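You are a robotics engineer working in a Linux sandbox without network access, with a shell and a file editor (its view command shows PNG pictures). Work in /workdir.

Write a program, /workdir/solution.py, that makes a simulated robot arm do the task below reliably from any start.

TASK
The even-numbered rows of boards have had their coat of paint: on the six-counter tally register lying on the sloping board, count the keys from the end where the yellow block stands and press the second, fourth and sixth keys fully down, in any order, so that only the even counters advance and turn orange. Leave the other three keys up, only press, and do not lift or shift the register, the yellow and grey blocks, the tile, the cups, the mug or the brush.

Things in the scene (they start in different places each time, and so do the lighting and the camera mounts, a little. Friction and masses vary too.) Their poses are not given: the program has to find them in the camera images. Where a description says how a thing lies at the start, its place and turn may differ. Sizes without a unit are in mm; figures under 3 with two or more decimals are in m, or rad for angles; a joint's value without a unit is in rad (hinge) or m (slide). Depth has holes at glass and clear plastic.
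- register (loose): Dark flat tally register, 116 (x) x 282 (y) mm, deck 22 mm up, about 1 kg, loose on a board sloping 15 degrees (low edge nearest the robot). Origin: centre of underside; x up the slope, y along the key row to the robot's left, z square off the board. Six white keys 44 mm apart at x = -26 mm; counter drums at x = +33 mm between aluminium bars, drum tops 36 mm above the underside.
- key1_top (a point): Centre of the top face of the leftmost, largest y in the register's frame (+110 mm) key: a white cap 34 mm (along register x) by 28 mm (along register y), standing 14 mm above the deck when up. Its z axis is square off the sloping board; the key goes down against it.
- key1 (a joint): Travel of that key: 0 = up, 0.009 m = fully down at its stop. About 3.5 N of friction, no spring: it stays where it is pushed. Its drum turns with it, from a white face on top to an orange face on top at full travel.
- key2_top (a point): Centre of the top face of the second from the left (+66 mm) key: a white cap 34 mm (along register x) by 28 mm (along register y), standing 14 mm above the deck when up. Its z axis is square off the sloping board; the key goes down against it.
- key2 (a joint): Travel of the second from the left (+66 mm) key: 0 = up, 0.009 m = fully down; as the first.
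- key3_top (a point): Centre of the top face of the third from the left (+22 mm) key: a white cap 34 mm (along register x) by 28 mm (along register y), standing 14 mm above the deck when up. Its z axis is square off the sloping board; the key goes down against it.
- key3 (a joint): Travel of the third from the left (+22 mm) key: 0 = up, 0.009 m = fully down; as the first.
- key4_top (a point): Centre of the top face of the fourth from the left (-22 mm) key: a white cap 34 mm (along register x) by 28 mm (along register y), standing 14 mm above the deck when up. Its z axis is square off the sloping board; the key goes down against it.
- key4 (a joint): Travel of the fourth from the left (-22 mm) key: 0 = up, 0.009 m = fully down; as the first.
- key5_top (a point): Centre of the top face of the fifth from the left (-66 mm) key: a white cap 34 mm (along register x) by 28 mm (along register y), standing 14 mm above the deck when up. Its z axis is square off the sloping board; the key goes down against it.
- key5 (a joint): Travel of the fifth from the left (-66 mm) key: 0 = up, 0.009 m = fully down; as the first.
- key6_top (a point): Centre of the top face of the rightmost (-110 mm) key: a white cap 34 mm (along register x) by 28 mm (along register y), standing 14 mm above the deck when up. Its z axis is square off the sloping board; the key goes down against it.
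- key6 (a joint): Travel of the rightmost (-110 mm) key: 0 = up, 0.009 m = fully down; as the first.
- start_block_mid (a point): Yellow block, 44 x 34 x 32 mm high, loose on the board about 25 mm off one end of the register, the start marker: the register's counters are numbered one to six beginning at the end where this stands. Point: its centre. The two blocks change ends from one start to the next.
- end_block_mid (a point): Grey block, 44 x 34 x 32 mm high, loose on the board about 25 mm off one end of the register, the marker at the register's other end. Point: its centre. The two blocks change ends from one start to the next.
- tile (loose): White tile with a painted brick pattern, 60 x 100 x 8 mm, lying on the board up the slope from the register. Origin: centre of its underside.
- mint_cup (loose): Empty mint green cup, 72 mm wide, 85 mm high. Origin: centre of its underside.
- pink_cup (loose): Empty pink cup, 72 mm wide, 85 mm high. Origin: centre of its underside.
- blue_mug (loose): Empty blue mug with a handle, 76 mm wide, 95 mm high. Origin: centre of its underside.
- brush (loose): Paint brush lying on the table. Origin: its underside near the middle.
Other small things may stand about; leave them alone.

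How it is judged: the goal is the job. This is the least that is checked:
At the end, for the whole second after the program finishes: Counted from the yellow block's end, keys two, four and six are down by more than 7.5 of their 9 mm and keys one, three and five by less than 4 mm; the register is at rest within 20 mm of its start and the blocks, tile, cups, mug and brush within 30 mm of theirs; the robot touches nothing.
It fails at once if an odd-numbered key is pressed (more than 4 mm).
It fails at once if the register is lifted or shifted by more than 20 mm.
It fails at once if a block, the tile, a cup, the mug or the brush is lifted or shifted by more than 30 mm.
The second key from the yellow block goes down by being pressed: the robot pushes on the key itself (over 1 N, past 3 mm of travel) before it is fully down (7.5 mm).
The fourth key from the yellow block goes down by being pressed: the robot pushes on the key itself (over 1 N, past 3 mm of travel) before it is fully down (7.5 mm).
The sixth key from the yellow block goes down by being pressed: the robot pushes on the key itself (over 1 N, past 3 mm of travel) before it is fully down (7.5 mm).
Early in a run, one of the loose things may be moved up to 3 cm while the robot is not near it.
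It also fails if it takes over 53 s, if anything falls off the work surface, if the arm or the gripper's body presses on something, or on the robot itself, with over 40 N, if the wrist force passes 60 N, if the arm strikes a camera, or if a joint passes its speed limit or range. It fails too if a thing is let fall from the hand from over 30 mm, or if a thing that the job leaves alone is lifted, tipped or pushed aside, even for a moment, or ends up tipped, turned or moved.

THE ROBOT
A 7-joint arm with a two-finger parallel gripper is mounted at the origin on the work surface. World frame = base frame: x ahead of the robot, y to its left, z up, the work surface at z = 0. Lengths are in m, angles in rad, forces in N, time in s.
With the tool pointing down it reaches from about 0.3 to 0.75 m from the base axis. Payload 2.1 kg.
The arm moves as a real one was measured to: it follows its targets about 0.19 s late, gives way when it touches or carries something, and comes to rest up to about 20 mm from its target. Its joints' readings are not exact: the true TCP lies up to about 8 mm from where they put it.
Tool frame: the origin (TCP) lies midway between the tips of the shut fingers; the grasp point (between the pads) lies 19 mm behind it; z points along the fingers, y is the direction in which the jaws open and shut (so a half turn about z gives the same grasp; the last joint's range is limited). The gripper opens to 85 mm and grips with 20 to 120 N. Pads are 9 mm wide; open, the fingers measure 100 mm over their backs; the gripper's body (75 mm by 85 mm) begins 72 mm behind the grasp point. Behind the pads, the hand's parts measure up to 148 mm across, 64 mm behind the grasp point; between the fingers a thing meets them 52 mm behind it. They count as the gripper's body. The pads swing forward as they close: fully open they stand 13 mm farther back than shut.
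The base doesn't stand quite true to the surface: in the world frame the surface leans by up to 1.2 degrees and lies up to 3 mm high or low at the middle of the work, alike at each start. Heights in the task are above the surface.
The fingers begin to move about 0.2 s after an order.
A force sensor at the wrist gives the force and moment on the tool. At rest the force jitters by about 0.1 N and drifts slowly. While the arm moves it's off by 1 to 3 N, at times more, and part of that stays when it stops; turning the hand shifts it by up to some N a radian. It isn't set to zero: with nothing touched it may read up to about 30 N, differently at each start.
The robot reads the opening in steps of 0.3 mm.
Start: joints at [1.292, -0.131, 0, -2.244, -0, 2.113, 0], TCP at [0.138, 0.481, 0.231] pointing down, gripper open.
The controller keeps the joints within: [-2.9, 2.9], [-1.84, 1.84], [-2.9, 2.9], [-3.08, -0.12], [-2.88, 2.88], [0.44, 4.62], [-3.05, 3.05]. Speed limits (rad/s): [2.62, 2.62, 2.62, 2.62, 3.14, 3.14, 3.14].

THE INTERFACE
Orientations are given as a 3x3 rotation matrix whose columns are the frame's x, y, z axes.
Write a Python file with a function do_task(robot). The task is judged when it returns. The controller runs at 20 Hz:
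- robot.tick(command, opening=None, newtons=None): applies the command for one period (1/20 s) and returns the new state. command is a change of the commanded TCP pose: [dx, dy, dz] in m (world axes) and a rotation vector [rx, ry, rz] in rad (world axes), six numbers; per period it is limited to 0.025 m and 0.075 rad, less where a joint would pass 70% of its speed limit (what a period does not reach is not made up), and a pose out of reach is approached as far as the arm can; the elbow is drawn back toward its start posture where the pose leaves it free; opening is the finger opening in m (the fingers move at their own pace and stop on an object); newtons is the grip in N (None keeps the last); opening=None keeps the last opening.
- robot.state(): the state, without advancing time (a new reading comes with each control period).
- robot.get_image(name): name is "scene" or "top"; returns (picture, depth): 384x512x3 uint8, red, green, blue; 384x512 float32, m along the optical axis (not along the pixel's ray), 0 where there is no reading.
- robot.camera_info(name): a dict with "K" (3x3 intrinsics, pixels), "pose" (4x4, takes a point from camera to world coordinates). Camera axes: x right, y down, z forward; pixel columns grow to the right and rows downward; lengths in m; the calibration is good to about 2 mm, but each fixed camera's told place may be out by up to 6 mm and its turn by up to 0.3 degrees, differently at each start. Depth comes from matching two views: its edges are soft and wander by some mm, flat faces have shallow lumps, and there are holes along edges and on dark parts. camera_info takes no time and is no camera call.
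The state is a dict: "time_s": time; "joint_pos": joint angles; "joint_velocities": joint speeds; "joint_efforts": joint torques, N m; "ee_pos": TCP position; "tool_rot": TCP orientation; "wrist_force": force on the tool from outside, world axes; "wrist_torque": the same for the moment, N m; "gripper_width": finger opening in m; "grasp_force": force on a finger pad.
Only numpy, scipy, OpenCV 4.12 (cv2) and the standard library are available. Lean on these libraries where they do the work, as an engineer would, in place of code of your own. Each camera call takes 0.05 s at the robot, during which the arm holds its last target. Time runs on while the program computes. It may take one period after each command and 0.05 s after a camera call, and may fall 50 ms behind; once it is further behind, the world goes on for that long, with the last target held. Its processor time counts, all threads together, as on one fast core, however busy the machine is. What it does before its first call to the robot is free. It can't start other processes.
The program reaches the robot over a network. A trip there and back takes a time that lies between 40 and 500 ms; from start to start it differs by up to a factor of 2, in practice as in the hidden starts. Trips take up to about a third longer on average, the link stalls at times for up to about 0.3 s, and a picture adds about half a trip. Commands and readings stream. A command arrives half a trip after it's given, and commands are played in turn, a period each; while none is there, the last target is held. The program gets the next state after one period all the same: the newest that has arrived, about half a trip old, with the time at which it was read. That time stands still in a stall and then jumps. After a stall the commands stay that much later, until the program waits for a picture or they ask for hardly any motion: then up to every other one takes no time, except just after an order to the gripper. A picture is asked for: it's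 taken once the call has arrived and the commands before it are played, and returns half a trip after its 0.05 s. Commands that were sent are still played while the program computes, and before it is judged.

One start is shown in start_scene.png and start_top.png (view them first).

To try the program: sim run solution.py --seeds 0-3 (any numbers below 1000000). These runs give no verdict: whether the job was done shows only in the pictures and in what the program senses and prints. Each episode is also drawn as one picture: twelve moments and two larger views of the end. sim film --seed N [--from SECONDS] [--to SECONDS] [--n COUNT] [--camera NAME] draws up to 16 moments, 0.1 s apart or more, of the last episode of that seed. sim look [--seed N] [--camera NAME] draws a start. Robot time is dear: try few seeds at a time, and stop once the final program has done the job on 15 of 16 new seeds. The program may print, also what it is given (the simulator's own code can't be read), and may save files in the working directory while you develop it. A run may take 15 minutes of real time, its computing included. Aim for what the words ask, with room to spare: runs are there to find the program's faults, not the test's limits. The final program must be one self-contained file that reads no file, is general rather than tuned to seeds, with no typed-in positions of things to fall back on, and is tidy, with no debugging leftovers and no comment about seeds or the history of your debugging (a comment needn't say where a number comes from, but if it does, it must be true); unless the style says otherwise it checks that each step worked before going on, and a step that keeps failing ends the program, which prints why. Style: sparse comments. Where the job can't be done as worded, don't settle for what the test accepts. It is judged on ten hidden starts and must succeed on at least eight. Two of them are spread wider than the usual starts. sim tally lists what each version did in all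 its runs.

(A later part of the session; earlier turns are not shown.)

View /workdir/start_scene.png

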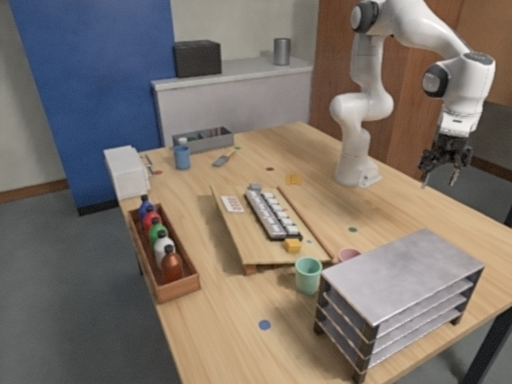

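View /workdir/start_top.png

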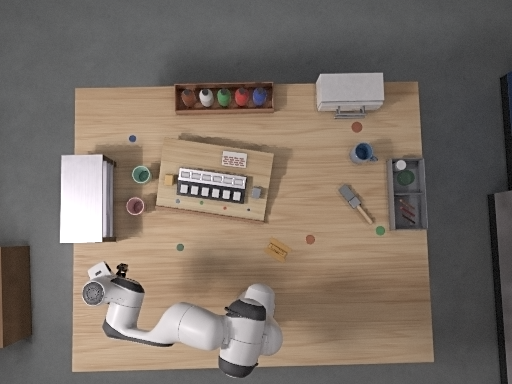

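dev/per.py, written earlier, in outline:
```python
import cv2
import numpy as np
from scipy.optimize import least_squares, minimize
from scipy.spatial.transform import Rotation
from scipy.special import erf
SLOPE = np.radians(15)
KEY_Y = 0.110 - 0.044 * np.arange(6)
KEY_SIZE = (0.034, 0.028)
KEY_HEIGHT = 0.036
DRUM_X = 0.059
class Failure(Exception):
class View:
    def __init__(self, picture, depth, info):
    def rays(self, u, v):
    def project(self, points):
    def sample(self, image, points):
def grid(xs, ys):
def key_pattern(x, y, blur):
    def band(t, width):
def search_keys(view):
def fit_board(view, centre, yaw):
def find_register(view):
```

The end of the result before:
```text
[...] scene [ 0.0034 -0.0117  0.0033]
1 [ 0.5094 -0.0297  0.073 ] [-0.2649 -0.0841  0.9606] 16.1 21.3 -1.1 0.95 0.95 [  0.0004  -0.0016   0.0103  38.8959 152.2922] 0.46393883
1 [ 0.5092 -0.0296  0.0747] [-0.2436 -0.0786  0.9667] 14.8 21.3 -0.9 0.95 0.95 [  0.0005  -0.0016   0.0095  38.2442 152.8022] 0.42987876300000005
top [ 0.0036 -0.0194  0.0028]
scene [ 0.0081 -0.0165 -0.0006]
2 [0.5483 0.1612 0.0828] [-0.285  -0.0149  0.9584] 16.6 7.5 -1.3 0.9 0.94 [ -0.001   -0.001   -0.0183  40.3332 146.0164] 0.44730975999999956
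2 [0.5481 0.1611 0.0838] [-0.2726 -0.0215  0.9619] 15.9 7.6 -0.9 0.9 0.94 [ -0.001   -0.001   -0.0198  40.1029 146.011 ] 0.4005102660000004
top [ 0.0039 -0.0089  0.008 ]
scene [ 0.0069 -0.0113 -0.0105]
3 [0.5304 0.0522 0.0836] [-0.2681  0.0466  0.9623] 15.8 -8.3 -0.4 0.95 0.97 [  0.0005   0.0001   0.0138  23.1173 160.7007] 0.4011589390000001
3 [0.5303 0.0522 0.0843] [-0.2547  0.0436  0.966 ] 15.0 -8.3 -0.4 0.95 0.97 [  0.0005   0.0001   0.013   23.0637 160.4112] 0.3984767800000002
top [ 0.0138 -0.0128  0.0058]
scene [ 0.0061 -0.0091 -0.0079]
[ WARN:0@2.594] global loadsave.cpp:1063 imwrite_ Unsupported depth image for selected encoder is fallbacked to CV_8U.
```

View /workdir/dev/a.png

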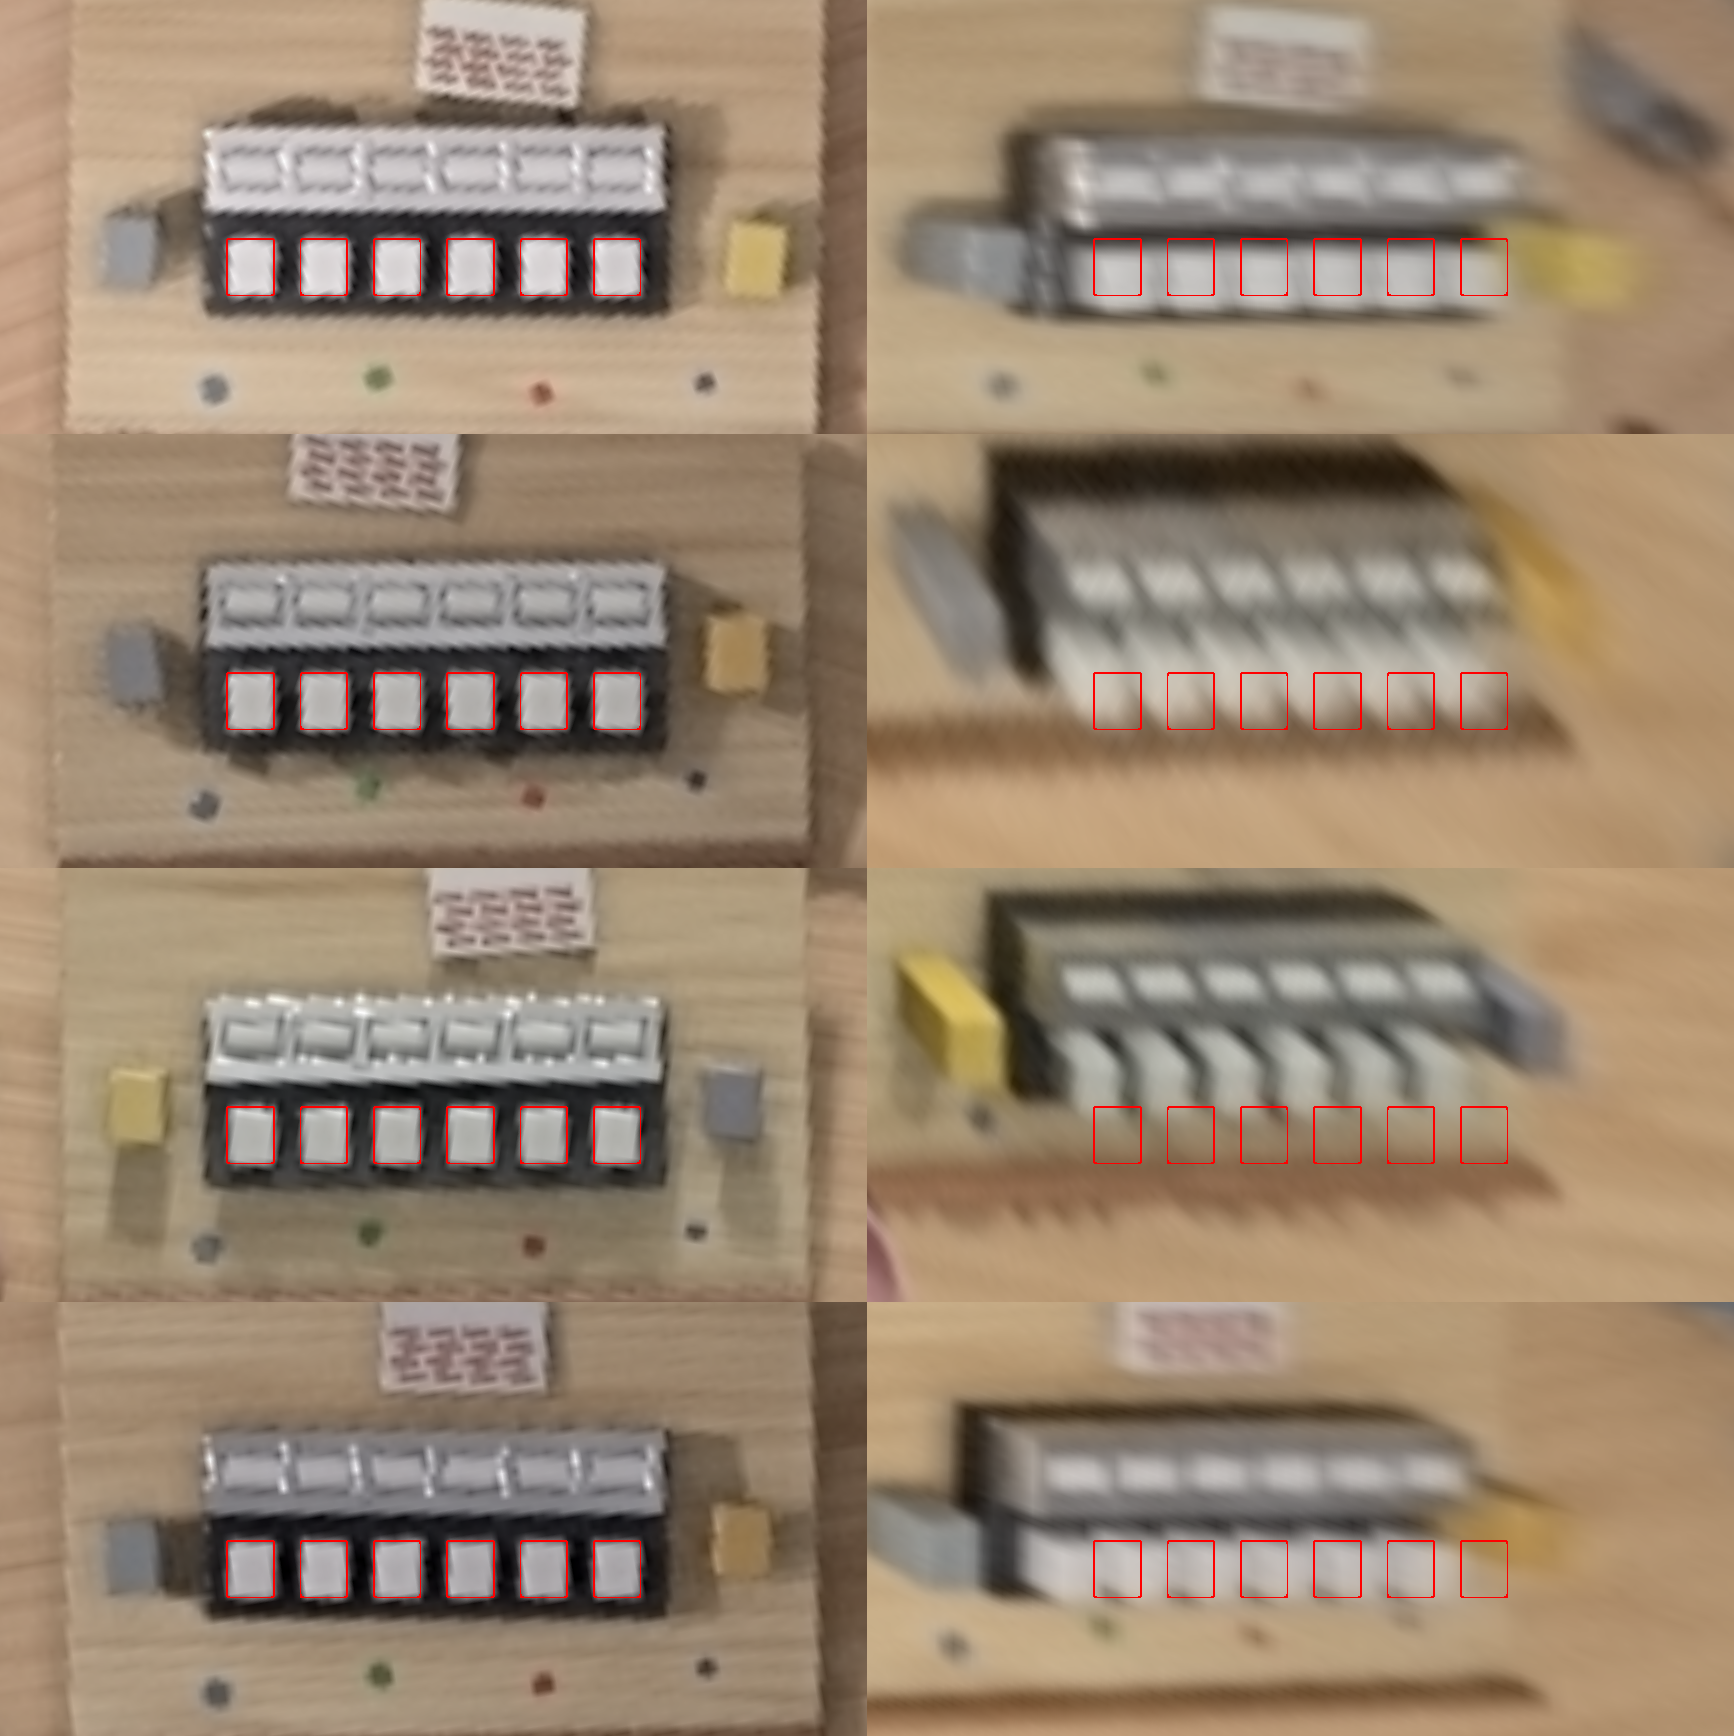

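```bash
cd /workdir; cp dev/per.py dev/e1.py; cat >> dev/e1.py <<'E'

import pickle, os
def do_task(robot):
    log=[];pics=[]
    s=robot.state(); cmd=[s["ee_pos"].copy(),Rotation.from_matrix(s["tool_rot"])]
    def tick(dp=np.zeros(3),dr=np.zeros(3),tag=""):
        s=robot.tick(np.r_[dp,dr],opening=0.0,newtons=40)
        cmd[0]=cmd[0]+dp; cmd[1]=Rotation.from_rotvec(dr)*cmd[1]
        log.append((s,cmd[0],cmd[1].as_matrix(),tag)); return s
    def move(p,R,T):
        dp=p-cmd[0]; dr=(Rotation.from_matrix(R)*cmd[1].inv()).as_rotvec()
        n=int(T*20); u=np.diff((1-np.cos(np.linspace(0,np.pi,n+1)))/2)
        for a in u: tick(dp*a,dr*a,"move")
    def wait(T):
        for _ in range(int(T*20)): s=tick(tag="wait")
        return s
    def snap():
        pics.append({n:(*robot.get_image(n),robot.camera_info(n)) for n in("top","scene")}|{"s":tick()})
    snap()
    c,R,*_=find_register(View(*pics[0]["top"]))
    down=np.array([[0,1,0],[1,0,0],[0,0,-1.]])
    Rs=Rotation.from_rotvec([-np.radians(40),0,0]).as_matrix()@down
    ps=c+[-.11,.08,.05]
    move(ps+[0,0,.06],Rs,3); move(ps,Rs,.8); s=wait(1.5); print("sight err",s["ee_pos"]-ps,s["joint_pos"]); snap()
    Rp=R@down
    key=c+R[:,1]*KEY_Y[1]; n=R[:,2]
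    h=key+n*.03
    move(h,Rp,2); 
    for i in range(3):
        s=wait(1.5); e=h-s["ee_pos"]; print("err",R.T@e,(Rotation.from_matrix(Rp@s["tool_rot"].T)).as_rotvec(),s["joint_pos"]); move(cmd[0]+e,Rp,.3)
    s=wait(1.0); snap(); f0=s["wrist_force"]
    for i in range(130):
        s=tick(-n*.0007,tag="press")
        if (s["wrist_force"]-f0)@n>12: break
    wait(1); snap()
    move(cmd[0]+n*.07,Rp,1); move(ps,Rs,2); wait(1); snap()
    pickle.dump((log,pics,c,R,key),open("/workdir/dev/e1.pk","wb"))
E
sim run dev/e1.py --seeds 2
cat > dev/t2.py <<'E'
import sys,pickle; sys.path.insert(0,"dev")
from per import *
np.set_printoptions(precision=1,suppress=True,linewidth=200)
log,pics,c,R,key=pickle.load(open("dev/e1.pk","rb"))
f0=log[0][0]["wrist_force"]
for i,(s,p,Rc,tag) in enumerate(log):
    if i>95 and i%3==0: print(i,tag,round(s["time_s"],2),(p-key)@R*1e3,(s["ee_pos"]-key)@R*1e3,(s["wrist_force"]-f0)@R, round(s["gripper_width"],4))
rows=[]
for n in("top","scene"):
    row=[]
    for d in pics[1:]:
        v=View(*d[n]); uv=v.project(d["s"]["ee_pos"]); u0,v0=(uv-[48,60]).astype(int)
        im=cv2.resize(d[n][0][v0:v0+96,u0:u0+96,::-1],None,fx=5,fy=5,interpolation=cv2.INTER_CUBIC)
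        cv2.circle(im,tuple(((uv-[u0,v0]+.5)*5).astype(int)),3,(0,0,255),-1); row.append(im)
    rows.append(np.hstack(row))
cv2.imwrite("dev/a.png",np.vstack(rows))
E
python3 dev/t2.py
```

View /workdir/dev/a.png

```text
seed 2: ran (26.83 s)
  peaks (forces smoothed over 0.04 s; joint_speed as a share of its limit): {'wrist_N': 16.45, 'joint_speed': 0.23}
  printed:
    sight err [-0.00457039  0.00157719 -0.00170059] [ 0.79189973  0.17415038 -0.16535748 -2.21508342 -0.53055372  1.87517154
     -0.66503925]
    err [ 0.0008724  -0.00029638  0.0039846 ] [ 0.01017041 -0.01301926  0.01497152] [ 0.39817279  0.06376785 -0.15615517 -2.45821168 -0.28760053  2.74286541
     -0.91713394]
    err [ 0.00062777 -0.00091213  0.00334271] [ 0.00631996 -0.01263685  0.01542895] [ 0.34313752  0.06198542 -0.10149775 -2.45821575 -0.28760052  2.74286651
     -0.91713932]
    err [-1.92048837e-03 -1.22301347e-03  4.53478676e-05] [ 0.00262828 -0.00642591  0.01528033] [ 0.31020726  0.05468002 -0.07000811 -2.4582154  -0.2876028   2.74286905
     -0.91883627]
seed 2 drawn, picture: /workdir/pics/film_5_2.png
1 run
96 wait 5.08 [-102.1   -3.1   81.3] [-107.1   -2.3   81.2] [0.7 0.3 0.1] 0.0
99 wait 5.22 [-102.1   -3.1   81.3] [-107.1   -2.2   81.1] [0.5 0.2 0.1] 0.0
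102 wait 5.38 [-102.1   -3.1   81.3] [-107.2   -2.2   81.1] [0.5 0.3 0.1] 0.0
105 wait 5.53 [-102.1   -3.1   81.3] [-107.2   -2.2   81. ] [0.3 0.1 0.2] 0.0
108 move 5.93 [-102.    -3.1   81.3] [-107.2   -2.2   80.9] [0.4 0.1 0.3] 0.0
111 move 6.08 [-99.6  -3.   80.1] [-107.2   -2.2   80.9] [0.3 0.1 0.2] 0.0
114 move 6.22 [-94.6  -2.9  77.6] [-106.2   -1.6   80.1] [0.1 0.1 0. ] 0.0
117 move 6.38 [-87.2  -2.7  73.8] [-101.3    0.5   76.6] [-0.5  0.3 -0.5] 0.0
120 move 6.53 [-77.7  -2.4  69.1] [-93.6   2.6  71.2] [ 1.5  0.  -0.5] 0.0
123 move 6.68 [-66.8  -2.   63.6] [-84.1   3.8  65.6] [-0.4  0.4 -1.2] 0.0
126 move 6.83 [-55.1  -1.7  57.7] [-72.4   3.9  60.3] [ 0.8  0.2 -0. ] 0.0
129 move 6.98 [-43.1  -1.3  51.7] [-59.2   2.9  54.8] [ 0.9 -0.4  0.4] 0.0
132 move 7.13 [-31.5  -1.   45.8] [-46.2   1.7  48.9] [ 1.4  0.3 -0.1] 0.0
135 move 7.28 [-21.   -0.6  40.6] [-35.    1.4  42.9] [ 0.3 -0.7  1.1] 0.0
138 move 7.43 [-12.2  -0.4  36.1] [-24.7   1.3  37.2] [ 0.4 -0.8  0.4] 0.0
141 move 7.58 [-5.6 -0.2 32.8] [-15.9   1.4  32.3] [ 0.9 -0.5  0.5] 0.0
144 move 7.73 [-1.4 -0.  30.7] [-9.   1.4 29.1] [-0.2 -0.2 -0.4] 0.0
147 move 7.88 [-0. -0. 30.] [-3.9  0.6 27.4] [-0.1 -1.1  0.1] 0.0
150 wait 8.03 [-0. -0. 30.] [-0.9 -0.9 26.5] [ 0.2 -0.1  0. ] 0.0
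153 wait 8.18 [-0. -0. 30.] [-0.1 -1.5 26.2] [ 0.1 -0.4  0.1] 0.0
156 wait 8.33 [-0. -0. 30.] [-0.4 -0.5 26.2] [ 0.1 -0.1 -0.2] 0.0
159 wait 8.48 [-0. -0. 30.] [-0.6  0.1 26.2] [ 0.5 -0.1 -0.2] 0.0
162 wait 8.62 [-0. -0. 30.] [-0.6  0.1 26.2] [ 0.3 -0.3 -0.2] 0.0
165 wait 8.78 [-0. -0. 30.] [-0.7  0.  26.1] [ 0.3 -0.3 -0.3] 0.0
168 wait 8.93 [-0. -0. 30.] [-0.7  0.1 26.1] [ 0.5 -0.2 -0.3] 0.0
171 wait 9.08 [-0. -0. 30.] [-0.8  0.2 26.1] [ 0.4 -0.1 -0.3] 0.0
174 wait 9.23 [-0. -0. 30.] [-0.8  0.2 26. ] [ 0.3 -0.3 -0.2] 0.0
177 wait 9.38 [-0. -0. 30.] [-0.9  0.3 26. ] [ 0.2 -0.3 -0. ] 0.0
180 move 9.53 [ 0.4 -0.1 32. ] [-0.9  0.3 26. ] [ 0.3 -0.4 -0. ] 0.0
183 move 9.62 [ 0.9 -0.3 34. ] [-0.9  0.4 26. ] [ 0.1 -0.3 -0.1] 0.0
186 wait 9.83 [ 0.9 -0.3 34. ] [-0.9  0.4 26.1] [ 0.2 -0.3 -0.1] 0.0
189 wait 9.98 [ 0.9 -0.3 34. ] [-0.6  0.5 26.4] [ 0.1 -0.4 -0.2] 0.0
192 wait 10.13 [ 0.9 -0.3 34. ] [-0.5  0.6 26.7] [ 0.2 -0.3 -0.3] 0.0
195 wait 10.28 [ 0.9 -0.3 34. ] [-0.5  0.7 26.7] [ 0.2 -0.2 -0.3] 0.0
198 wait 10.43 [ 0.9 -0.3 34. ] [-0.5  0.7 26.7] [ 0.2 -0.3 -0.3] 0.0
201 wait 10.57 [ 0.9 -0.3 34. ] [-0.5  0.8 26.7] [ 0.2 -0.3 -0.4] 0.0
204 wait 10.73 [ 0.9 -0.3 34. ] [-0.6  0.8 26.7] [ 0.1 -0.2 -0.4] 0.0
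207 wait 10.88 [ 0.9 -0.3 34. ] [-0.6  0.8 26.7] [ 0.  -0.4 -0.3] 0.0
210 wait 11.03 [ 0.9 -0.3 34. ] [-0.6  0.9 26.7] [ 0.3 -0.5 -0.5] 0.0
213 wait 11.18 [ 0.9 -0.3 34. ] [-0.6  0.9 26.7] [ 0.3 -0.4 -0.3] 0.0
216 move 11.33 [ 1.2 -0.8 35.7] [-0.7  0.9 26.6] [ 0.2 -0.3 -0.3] 0.0
219 move 11.48 [ 1.5 -1.2 37.3] [-0.6  1.  26.7] [ 0.2 -0.4 -0.3] 0.0
222 wait 11.63 [ 1.5 -1.2 37.3] [ 0.   1.  27.5] [-0.1  0.1 -0.5] 0.0
225 wait 11.78 [ 1.5 -1.2 37.3] [ 1.4  1.  29.1] [ 0.6 -0.2  0.3] 0.0
228 wait 11.93 [ 1.5 -1.2 37.3] [ 2.   1.  29.9] [ 0.4 -0.1  0.2] 0.0
231 wait 12.08 [ 1.5 -1.2 37.3] [ 2.   1.1 30. ] [ 0.4 -0.1 -0. ] 0.0
234 wait 12.23 [ 1.5 -1.2 37.3] [ 2.   1.1 30. ] [ 0.5 -0.2 -0.1] 0.0
237 wait 12.38 [ 1.5 -1.2 37.3] [ 2.   1.2 30. ] [ 0.3 -0.2 -0.1] 0.0
240 wait 12.53 [ 1.5 -1.2 37.3] [ 2.   1.2 30. ] [ 0.3 -0.2 -0.2] 0.0
243 wait 12.68 [ 1.5 -1.2 37.3] [ 1.9  1.2 30. ] [ 0.3 -0.2 -0. ] 0.0
246 wait 12.83 [ 1.5 -1.2 37.3] [ 1.9  1.2 30. ] [ 0.4 -0.1  0. ] 0.0
249 wait 12.98 [ 1.5 -1.2 37.3] [ 1.9  1.2 30. ] [ 0.3 -0.3 -0.2] 0.0
252 move 13.13 [ 0.5 -1.8 37.3] [ 1.9  1.2 30. ] [ 0.3 -0.2 -0. ] 0.0
255 move 13.28 [-0.4 -2.4 37.4] [ 1.9  1.2 30. ] [ 0.4 -0.2 -0.1] 0.0
258 wait 13.43 [-0.4 -2.4 37.4] [ 1.9  1.1 29.9] [ 0.2 -0.3 -0.1] 0.0
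261 wait 13.58 [-0.4 -2.4 37.4] [ 1.4  0.7 29.7] [-0.  -0.4 -0.2] 0.0
264 wait 13.73 [-0.4 -2.4 37.4] [ 1.1  0.5 29.6] [ 0.3  0.1 -0.2] 0.0
267 wait 13.88 [-0.4 -2.4 37.4] [ 1.1  0.6 29.7] [ 0.4  0.1 -0.4] 0.0
270 wait 14.03 [-0.4 -2.4 37.4] [ 1.1  0.6 29.7] [ 0.4 -0.1 -0.6] 0.0
273 wait 14.18 [-0.4 -2.4 37.4] [ 1.1  0.6 29.7] [ 0.3  0.  -0.4] 0.0
276  14.67 [-0.4 -2.4 37.4] [ 1.1  0.6 29.7] [ 0.5  0.2 -0.3] 0.0
279 press 14.82 [-0.4 -2.4 35.3] [ 1.1  0.6 29.7] [ 0.3 -0.  -0.4] 0.0
282 press 14.97 [-0.4 -2.4 33.2] [ 0.8  0.4 29.5] [ 0.2 -0.1 -0.2] 0.0
285 press 15.12 [-0.4 -2.4 31.1] [ 0.  -0.1 29. ] [-0.1  0.1  0.2] 0.0
288 press 15.28 [-0.4 -2.4 29. ] [-0.8 -0.7 28.5] [-0.1 -0.1 -0.2] 0.0
291 press 15.43 [-0.4 -2.4 26.9] [-1.6 -1.3 28.1] [0.5 0.2 0.1] 0.0
294 press 15.57 [-0.4 -2.4 24.8] [-2.2 -1.7 27.6] [-0.   0.2  0.4] 0.0
297 press 15.72 [-0.4 -2.4 22.7] [-2.7 -1.9 27. ] [ 0.2 -0.1  0.1] 0.0
300 press 15.88 [-0.4 -2.4 20.6] [-3.  -1.9 25.4] [-0.   0.3  0.3] 0.0
303 press 16.02 [-0.4 -2.4 18.5] [-3.5 -1.8 23.3] [ 0.3 -0.2  0.3] 0.0
306 press 16.18 [-0.4 -2.4 16.4] [-4.  -1.7 21. ] [ 0.1 -0.1 -0. ] 0.0
309 press 16.32 [-0.4 -2.4 14.3] [-4.5 -1.6 18.9] [0.4 0.1 0. ] 0.0
312 press 16.47 [-0.4 -2.4 12.2] [-5.  -1.4 16.9] [ 0.4 -0.4 -0.2] 0.0
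315 press 16.62 [-0.4 -2.4 10.1] [-5.5 -1.3 14.8] [-0.2  0.2 -0.1] 0.0
318 press 16.77 [-0.4 -2.4  8. ] [-6.  -1.1 12.8] [-0.2 -0.5 -0.1] 0.0
321 press 16.79 [-0.4 -2.4  5.9] [-6.1 -1.1 12.6] [ 0.  -0.5 -0.2] 0.0
324 press 17.07 [-0.4 -2.4  3.8] [-7.1 -0.8  9.2] [ 0.3 -0.  -0.3] 0.0
327 press 17.23 [-0.4 -2.4  1.7] [-7.2 -0.6  8.3] [-0.   0.1 -0.2] 0.0
330 press 17.38 [-0.4 -2.4 -0.4] [-7.6 -0.5  6.9] [-0.1  0.3  0.1] 0.0
333 press 17.52 [-0.4 -2.4 -2.5] [-8.1 -0.4  4.8] [ 0.1  0.1 -0.2] 0.0
336 press 17.68 [-0.4 -2.4 -4.6] [-8.8 -0.2  2.6] [ 0.  -0.2 -0.1] 0.0
339 press 17.82 [-0.4 -2.4 -6.7] [-9.4 -0.1  0.6] [0.2 0.2 0. ] 0.0
342 press 17.98 [-0.4 -2.4 -8.8] [-9.8 -0.2 -1.4] [-0.1 -0.1  0.3] 0.0
345 press 18.12 [ -0.4  -2.4 -10.9] [-9.9 -0.4 -2.8] [-1.  -0.2  3.2] -0.0
348 press 18.27 [ -0.4  -2.4 -13. ] [-9.9 -0.4 -2.8] [-0.9  0.1  3.7] -0.0
351 press 18.43 [ -0.4  -2.4 -15.1] [-9.9 -0.4 -3.5] [-1.3  0.2  4.1] -0.0
354 press 18.57 [ -0.4  -2.4 -17.2] [-9.9 -0.4 -5.2] [-1.2  0.7  3.2] -0.0
357 press 18.73 [ -0.4  -2.4 -19.3] [-10.   -0.4  -7.1] [-0.6  0.5  3.7] -0.0
360 press 18.88 [ -0.4  -2.4 -21.4] [-10.   -0.4  -9. ] [-1.   0.7  3.5] -0.0
363 press 18.97 [ -0.4  -2.4 -23.5] [-10.   -0.4 -10.3] [-1.1  1.2  3.5] -0.0
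366 press 19.18 [ -0.4  -2.4 -25.6] [ -9.8  -0.4 -11.8] [-4.1 -0.2 10.7] -0.0
369 press 19.32 [ -0.4  -2.4 -27.7] [ -9.8  -0.4 -11.8] [-4.1  0.  10.4] -0.0
372 press 19.48 [ -0.4  -2.4 -29.8] [ -9.8  -0.4 -11.8] [-4.   0.1 10.6] -0.0
375 press 19.62 [ -0.4  -2.4 -31.9] [ -9.9  -0.4 -11.8] [-4.4 -0.1 11.9] -0.0
378 wait 19.77 [ -0.4  -2.4 -31.9] [ -9.9  -0.4 -11.9] [-4.7 -0.2 13.8] -0.0
381 wait 19.93 [ -0.4  -2.4 -31.9] [ -9.9  -0.4 -11.9] [-5.4 -0.4 15.2] -0.0
384 wait 20.07 [ -0.4  -2.4 -31.9] [ -9.8  -0.4 -11.9] [-5.3 -0.5 15.1] -0.0
387 wait 20.23 [ -0.4  -2.4 -31.9] [ -9.8  -0.4 -11.9] [-5.4 -0.3 15. ] -0.0
390 wait 20.38 [ -0.4  -2.4 -31.9] [ -9.8  -0.4 -11.9] [-5.4 -0.4 15. ] -0.0
393 wait 20.52 [ -0.4  -2.4 -31.9] [ -9.8  -0.4 -11.9] [-5.5 -0.4 15. ] -0.0
396  21.07 [ -0.4  -2.4 -31.9] [ -9.8  -0.4 -11.9] [-5.4 -0.3 15.1] -0.0
399 move 21.23 [ -0.4  -2.4 -28.1] [ -9.8  -0.4 -11.9] [-5.6 -0.5 15.2] -0.0
402 move 21.38 [ -0.4  -2.4 -17.5] [ -9.8  -0.4 -11.9] [-5.4 -0.4 14.8] -0.0
405 move 21.52 [-0.4 -2.4 -2.4] [ -9.8  -0.3 -11.8] [-5.  -0.5 10.4] -0.0
408 move 21.68 [-0.4 -2.4 13.9] [ -8.9  -0.4 -11.3] [-0.2 -0.2 -0.1] -0.0
411 move 21.82 [-0.4 -2.4 27.8] [-4.4  0.2 -6.4] [ 0.4 -0.6 -1. ] -0.0
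414 move 21.98 [-0.4 -2.4 36.4] [ 0.8 -1.1  6.2] [ 0.3 -1.  -0.3] -0.0
417 move 22.12 [-0.6 -2.4 38.1] [ 5.3 -1.8 20.8] [ 0.6 -0.3  0.8] 0.0
420 move 22.27 [-2.9 -2.4 39.1] [ 7.4 -1.4 30.1] [ 0.4 -0.5  1. ] -0.0
423 move 22.43 [-7.9 -2.5 41.3] [ 5.1 -1.2 31.8] [ 0.2 -0.8  0. ] -0.0
426 move 22.57 [-15.3  -2.5  44.4] [-1.4 -1.1 31. ] [ 0.6 -0.7 -0.5] 0.0
429 move 22.73 [-24.7  -2.6  48.4] [-12.   -2.1  31.8] [ 0.  -0.3  0. ] 0.0
432 move 22.88 [-35.6  -2.7  53. ] [-22.8  -2.1  35.4] [-0.1 -0.1  0. ] 0.0
435 move 23.02 [-47.3  -2.7  58. ] [-34.   -1.4  40.7] [-0.  -1.   0.7] 0.0
438 move 23.18 [-59.2  -2.8  63.1] [-46.2  -1.3  47.2] [ 0.5  0.1 -0.3] 0.0
441 move 23.32 [-70.7  -2.9  68. ] [-59.   -2.1  55.8] [ 0.2  0.3 -0. ] 0.0
444 move 23.48 [-81.2  -3.   72.4] [-71.4  -2.9  64. ] [0.5 0.6 0.3] 0.0
447 move 23.62 [-89.9  -3.   76.2] [-82.8  -3.2  69.4] [0.5 0.5 0. ] 0.0
450 move 23.77 [-96.6  -3.1  79. ] [-92.7  -3.3  72.6] [1.  0.7 0.2] 0.0
453 move 23.93 [-100.7   -3.1   80.7] [-100.4   -3.1   74.8] [-0.2 -0.5 -0.6] 0.0
456 move 24.07 [-102.1   -3.1   81.3] [-105.7   -2.7   76.1] [ 0.3 -0.2 -0.4] 0.0
459 wait 24.23 [-102.1   -3.1   81.3] [-108.6   -1.8   76.6] [0.6 0.1 0.2] 0.0
462 wait 24.38 [-102.1   -3.1   81.3] [-109.4   -0.9   76.7] [ 0.2 -0.2 -0.2] 0.0
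465 wait 24.52 [-102.1   -3.1   81.3] [-109.1   -0.9   77. ] [ 0.1 -0.4 -0.1] 0.0
468 wait 24.68 [-102.1   -3.1   81.3] [-108.6   -1.2   77.1] [ 0.4 -0.5 -0. ] 0.0
471 wait 24.82 [-102.1   -3.1   81.3] [-108.4   -1.5   77.2] [ 0.1 -0.3  0.1] 0.0
474 wait 24.98 [-102.1   -3.1   81.3] [-108.3   -1.5   77.2] [ 0.3 -0.3  0.1] 0.0
477  25.48 [-102.1   -3.1   81.3] [-107.9   -1.8   77.5] [-0.  -0.2 -0.2] 0.0
```

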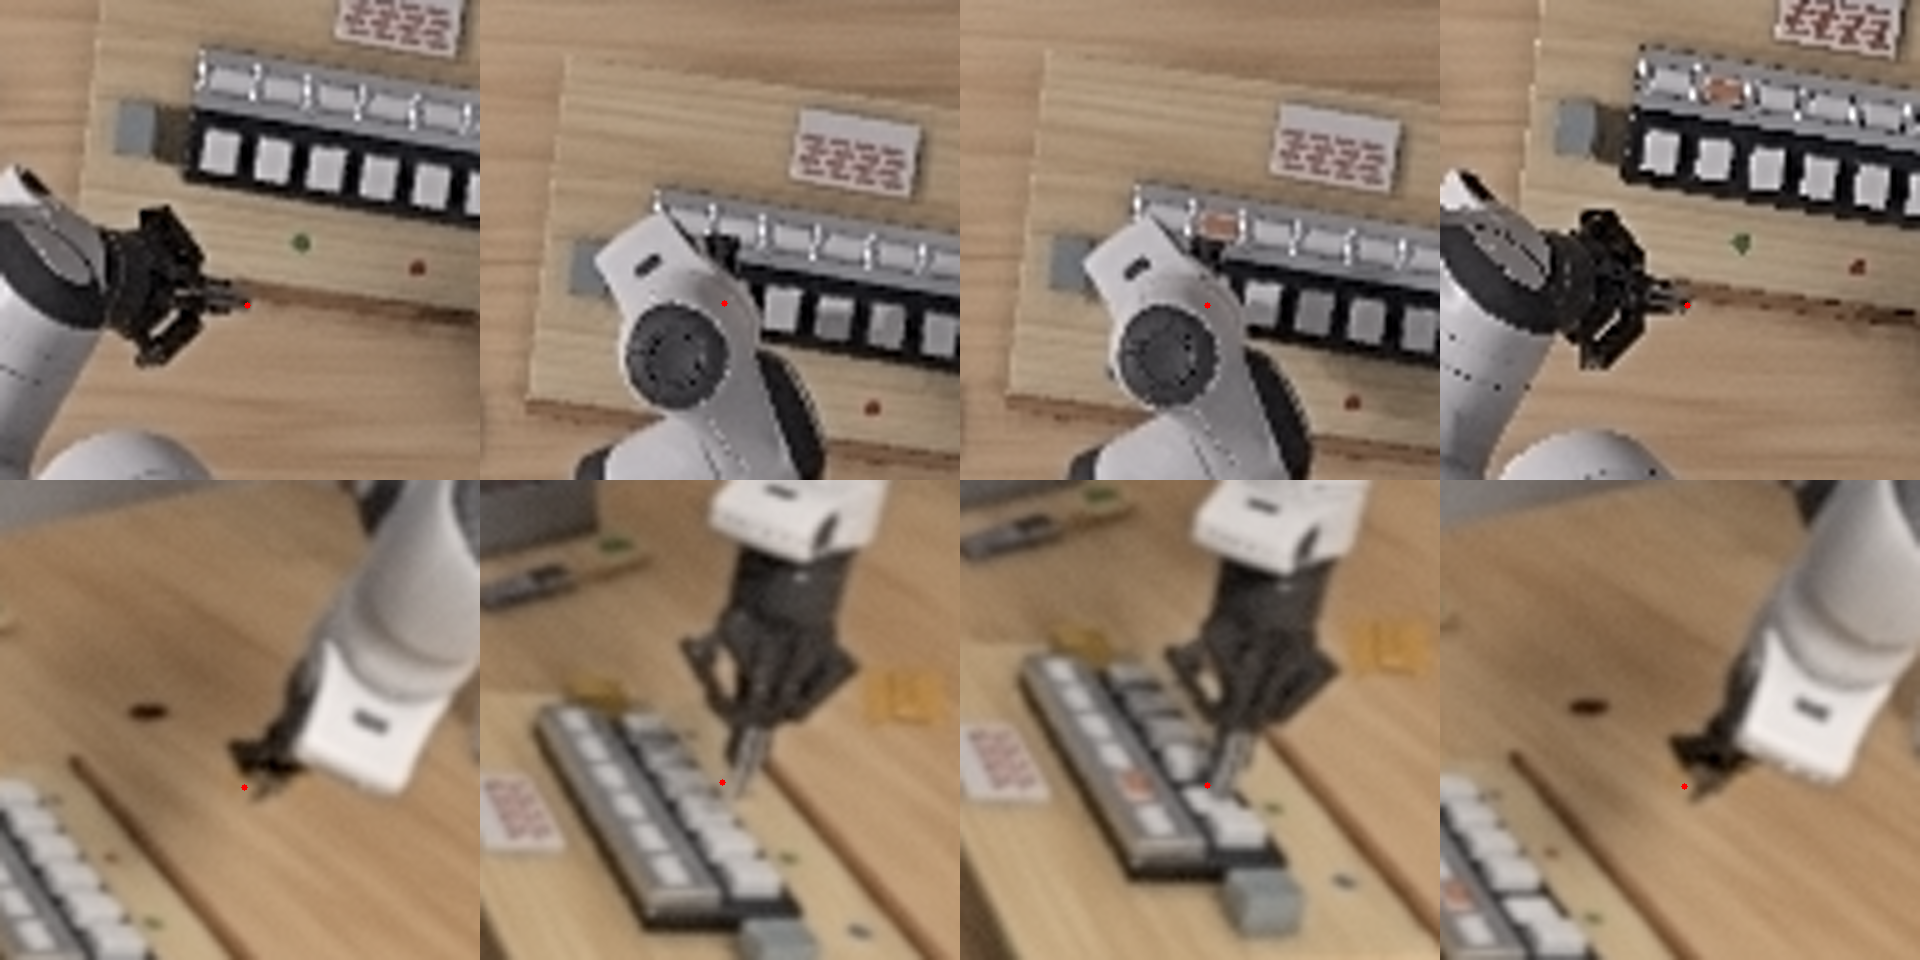

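```bash
cd /workdir; cat > dev/t3.py <<'E'
import sys,pickle; sys.path.insert(0,"dev")
from per import *
log,pics,c,R,key=pickle.load(open("dev/e1.pk","rb"))
rows=[]
bg=View(*pics[0]["top"])
for d in (pics[1],pics[4]):
    v=View(*d["top"]); s=d["s"]; T=s["tool_rot"]
    g=grid(np.arange(-.075,.075,.00025),np.arange(-.12,.04,.00025))
    P=s["ee_pos"]+g[...,:1]*T[:,1]+g[...,1:2]*T[:,2]
    im=v.sample(v.rgb,P); b=v.sample(bg.rgb,P)
    ch=lambda a:(a[...,0]-a[...,2])/a.sum(-1)
    o=[im[...,::-1].copy(),np.dstack([np.clip(ch(im)/ch(b),0,1.2)*200]*3),np.dstack([np.clip(im[...,0]/b[...,0],0,1.2)*200]*3)]
    for a in o:
        a[300,::8]=(0,0,255); a[::8,480]=(0,0,255); a[::40,::40]=(0,255,0)
    rows.append(np.hstack(o))
cv2.imwrite("dev/a.png",np.vstack(rows).astype(np.uint8))
E
python3 dev/t3.py
```

View /workdir/dev/a.png

```text
/workdir/dev/t3.py:11: RuntimeWarning: invalid value encountered in divide
  ch=lambda a:(a[...,0]-a[...,2])/a.sum(-1)
/workdir/dev/t3.py:16: RuntimeWarning: invalid value encountered in cast
  cv2.imwrite("dev/a.png",np.vstack(rows).astype(np.uint8))
```

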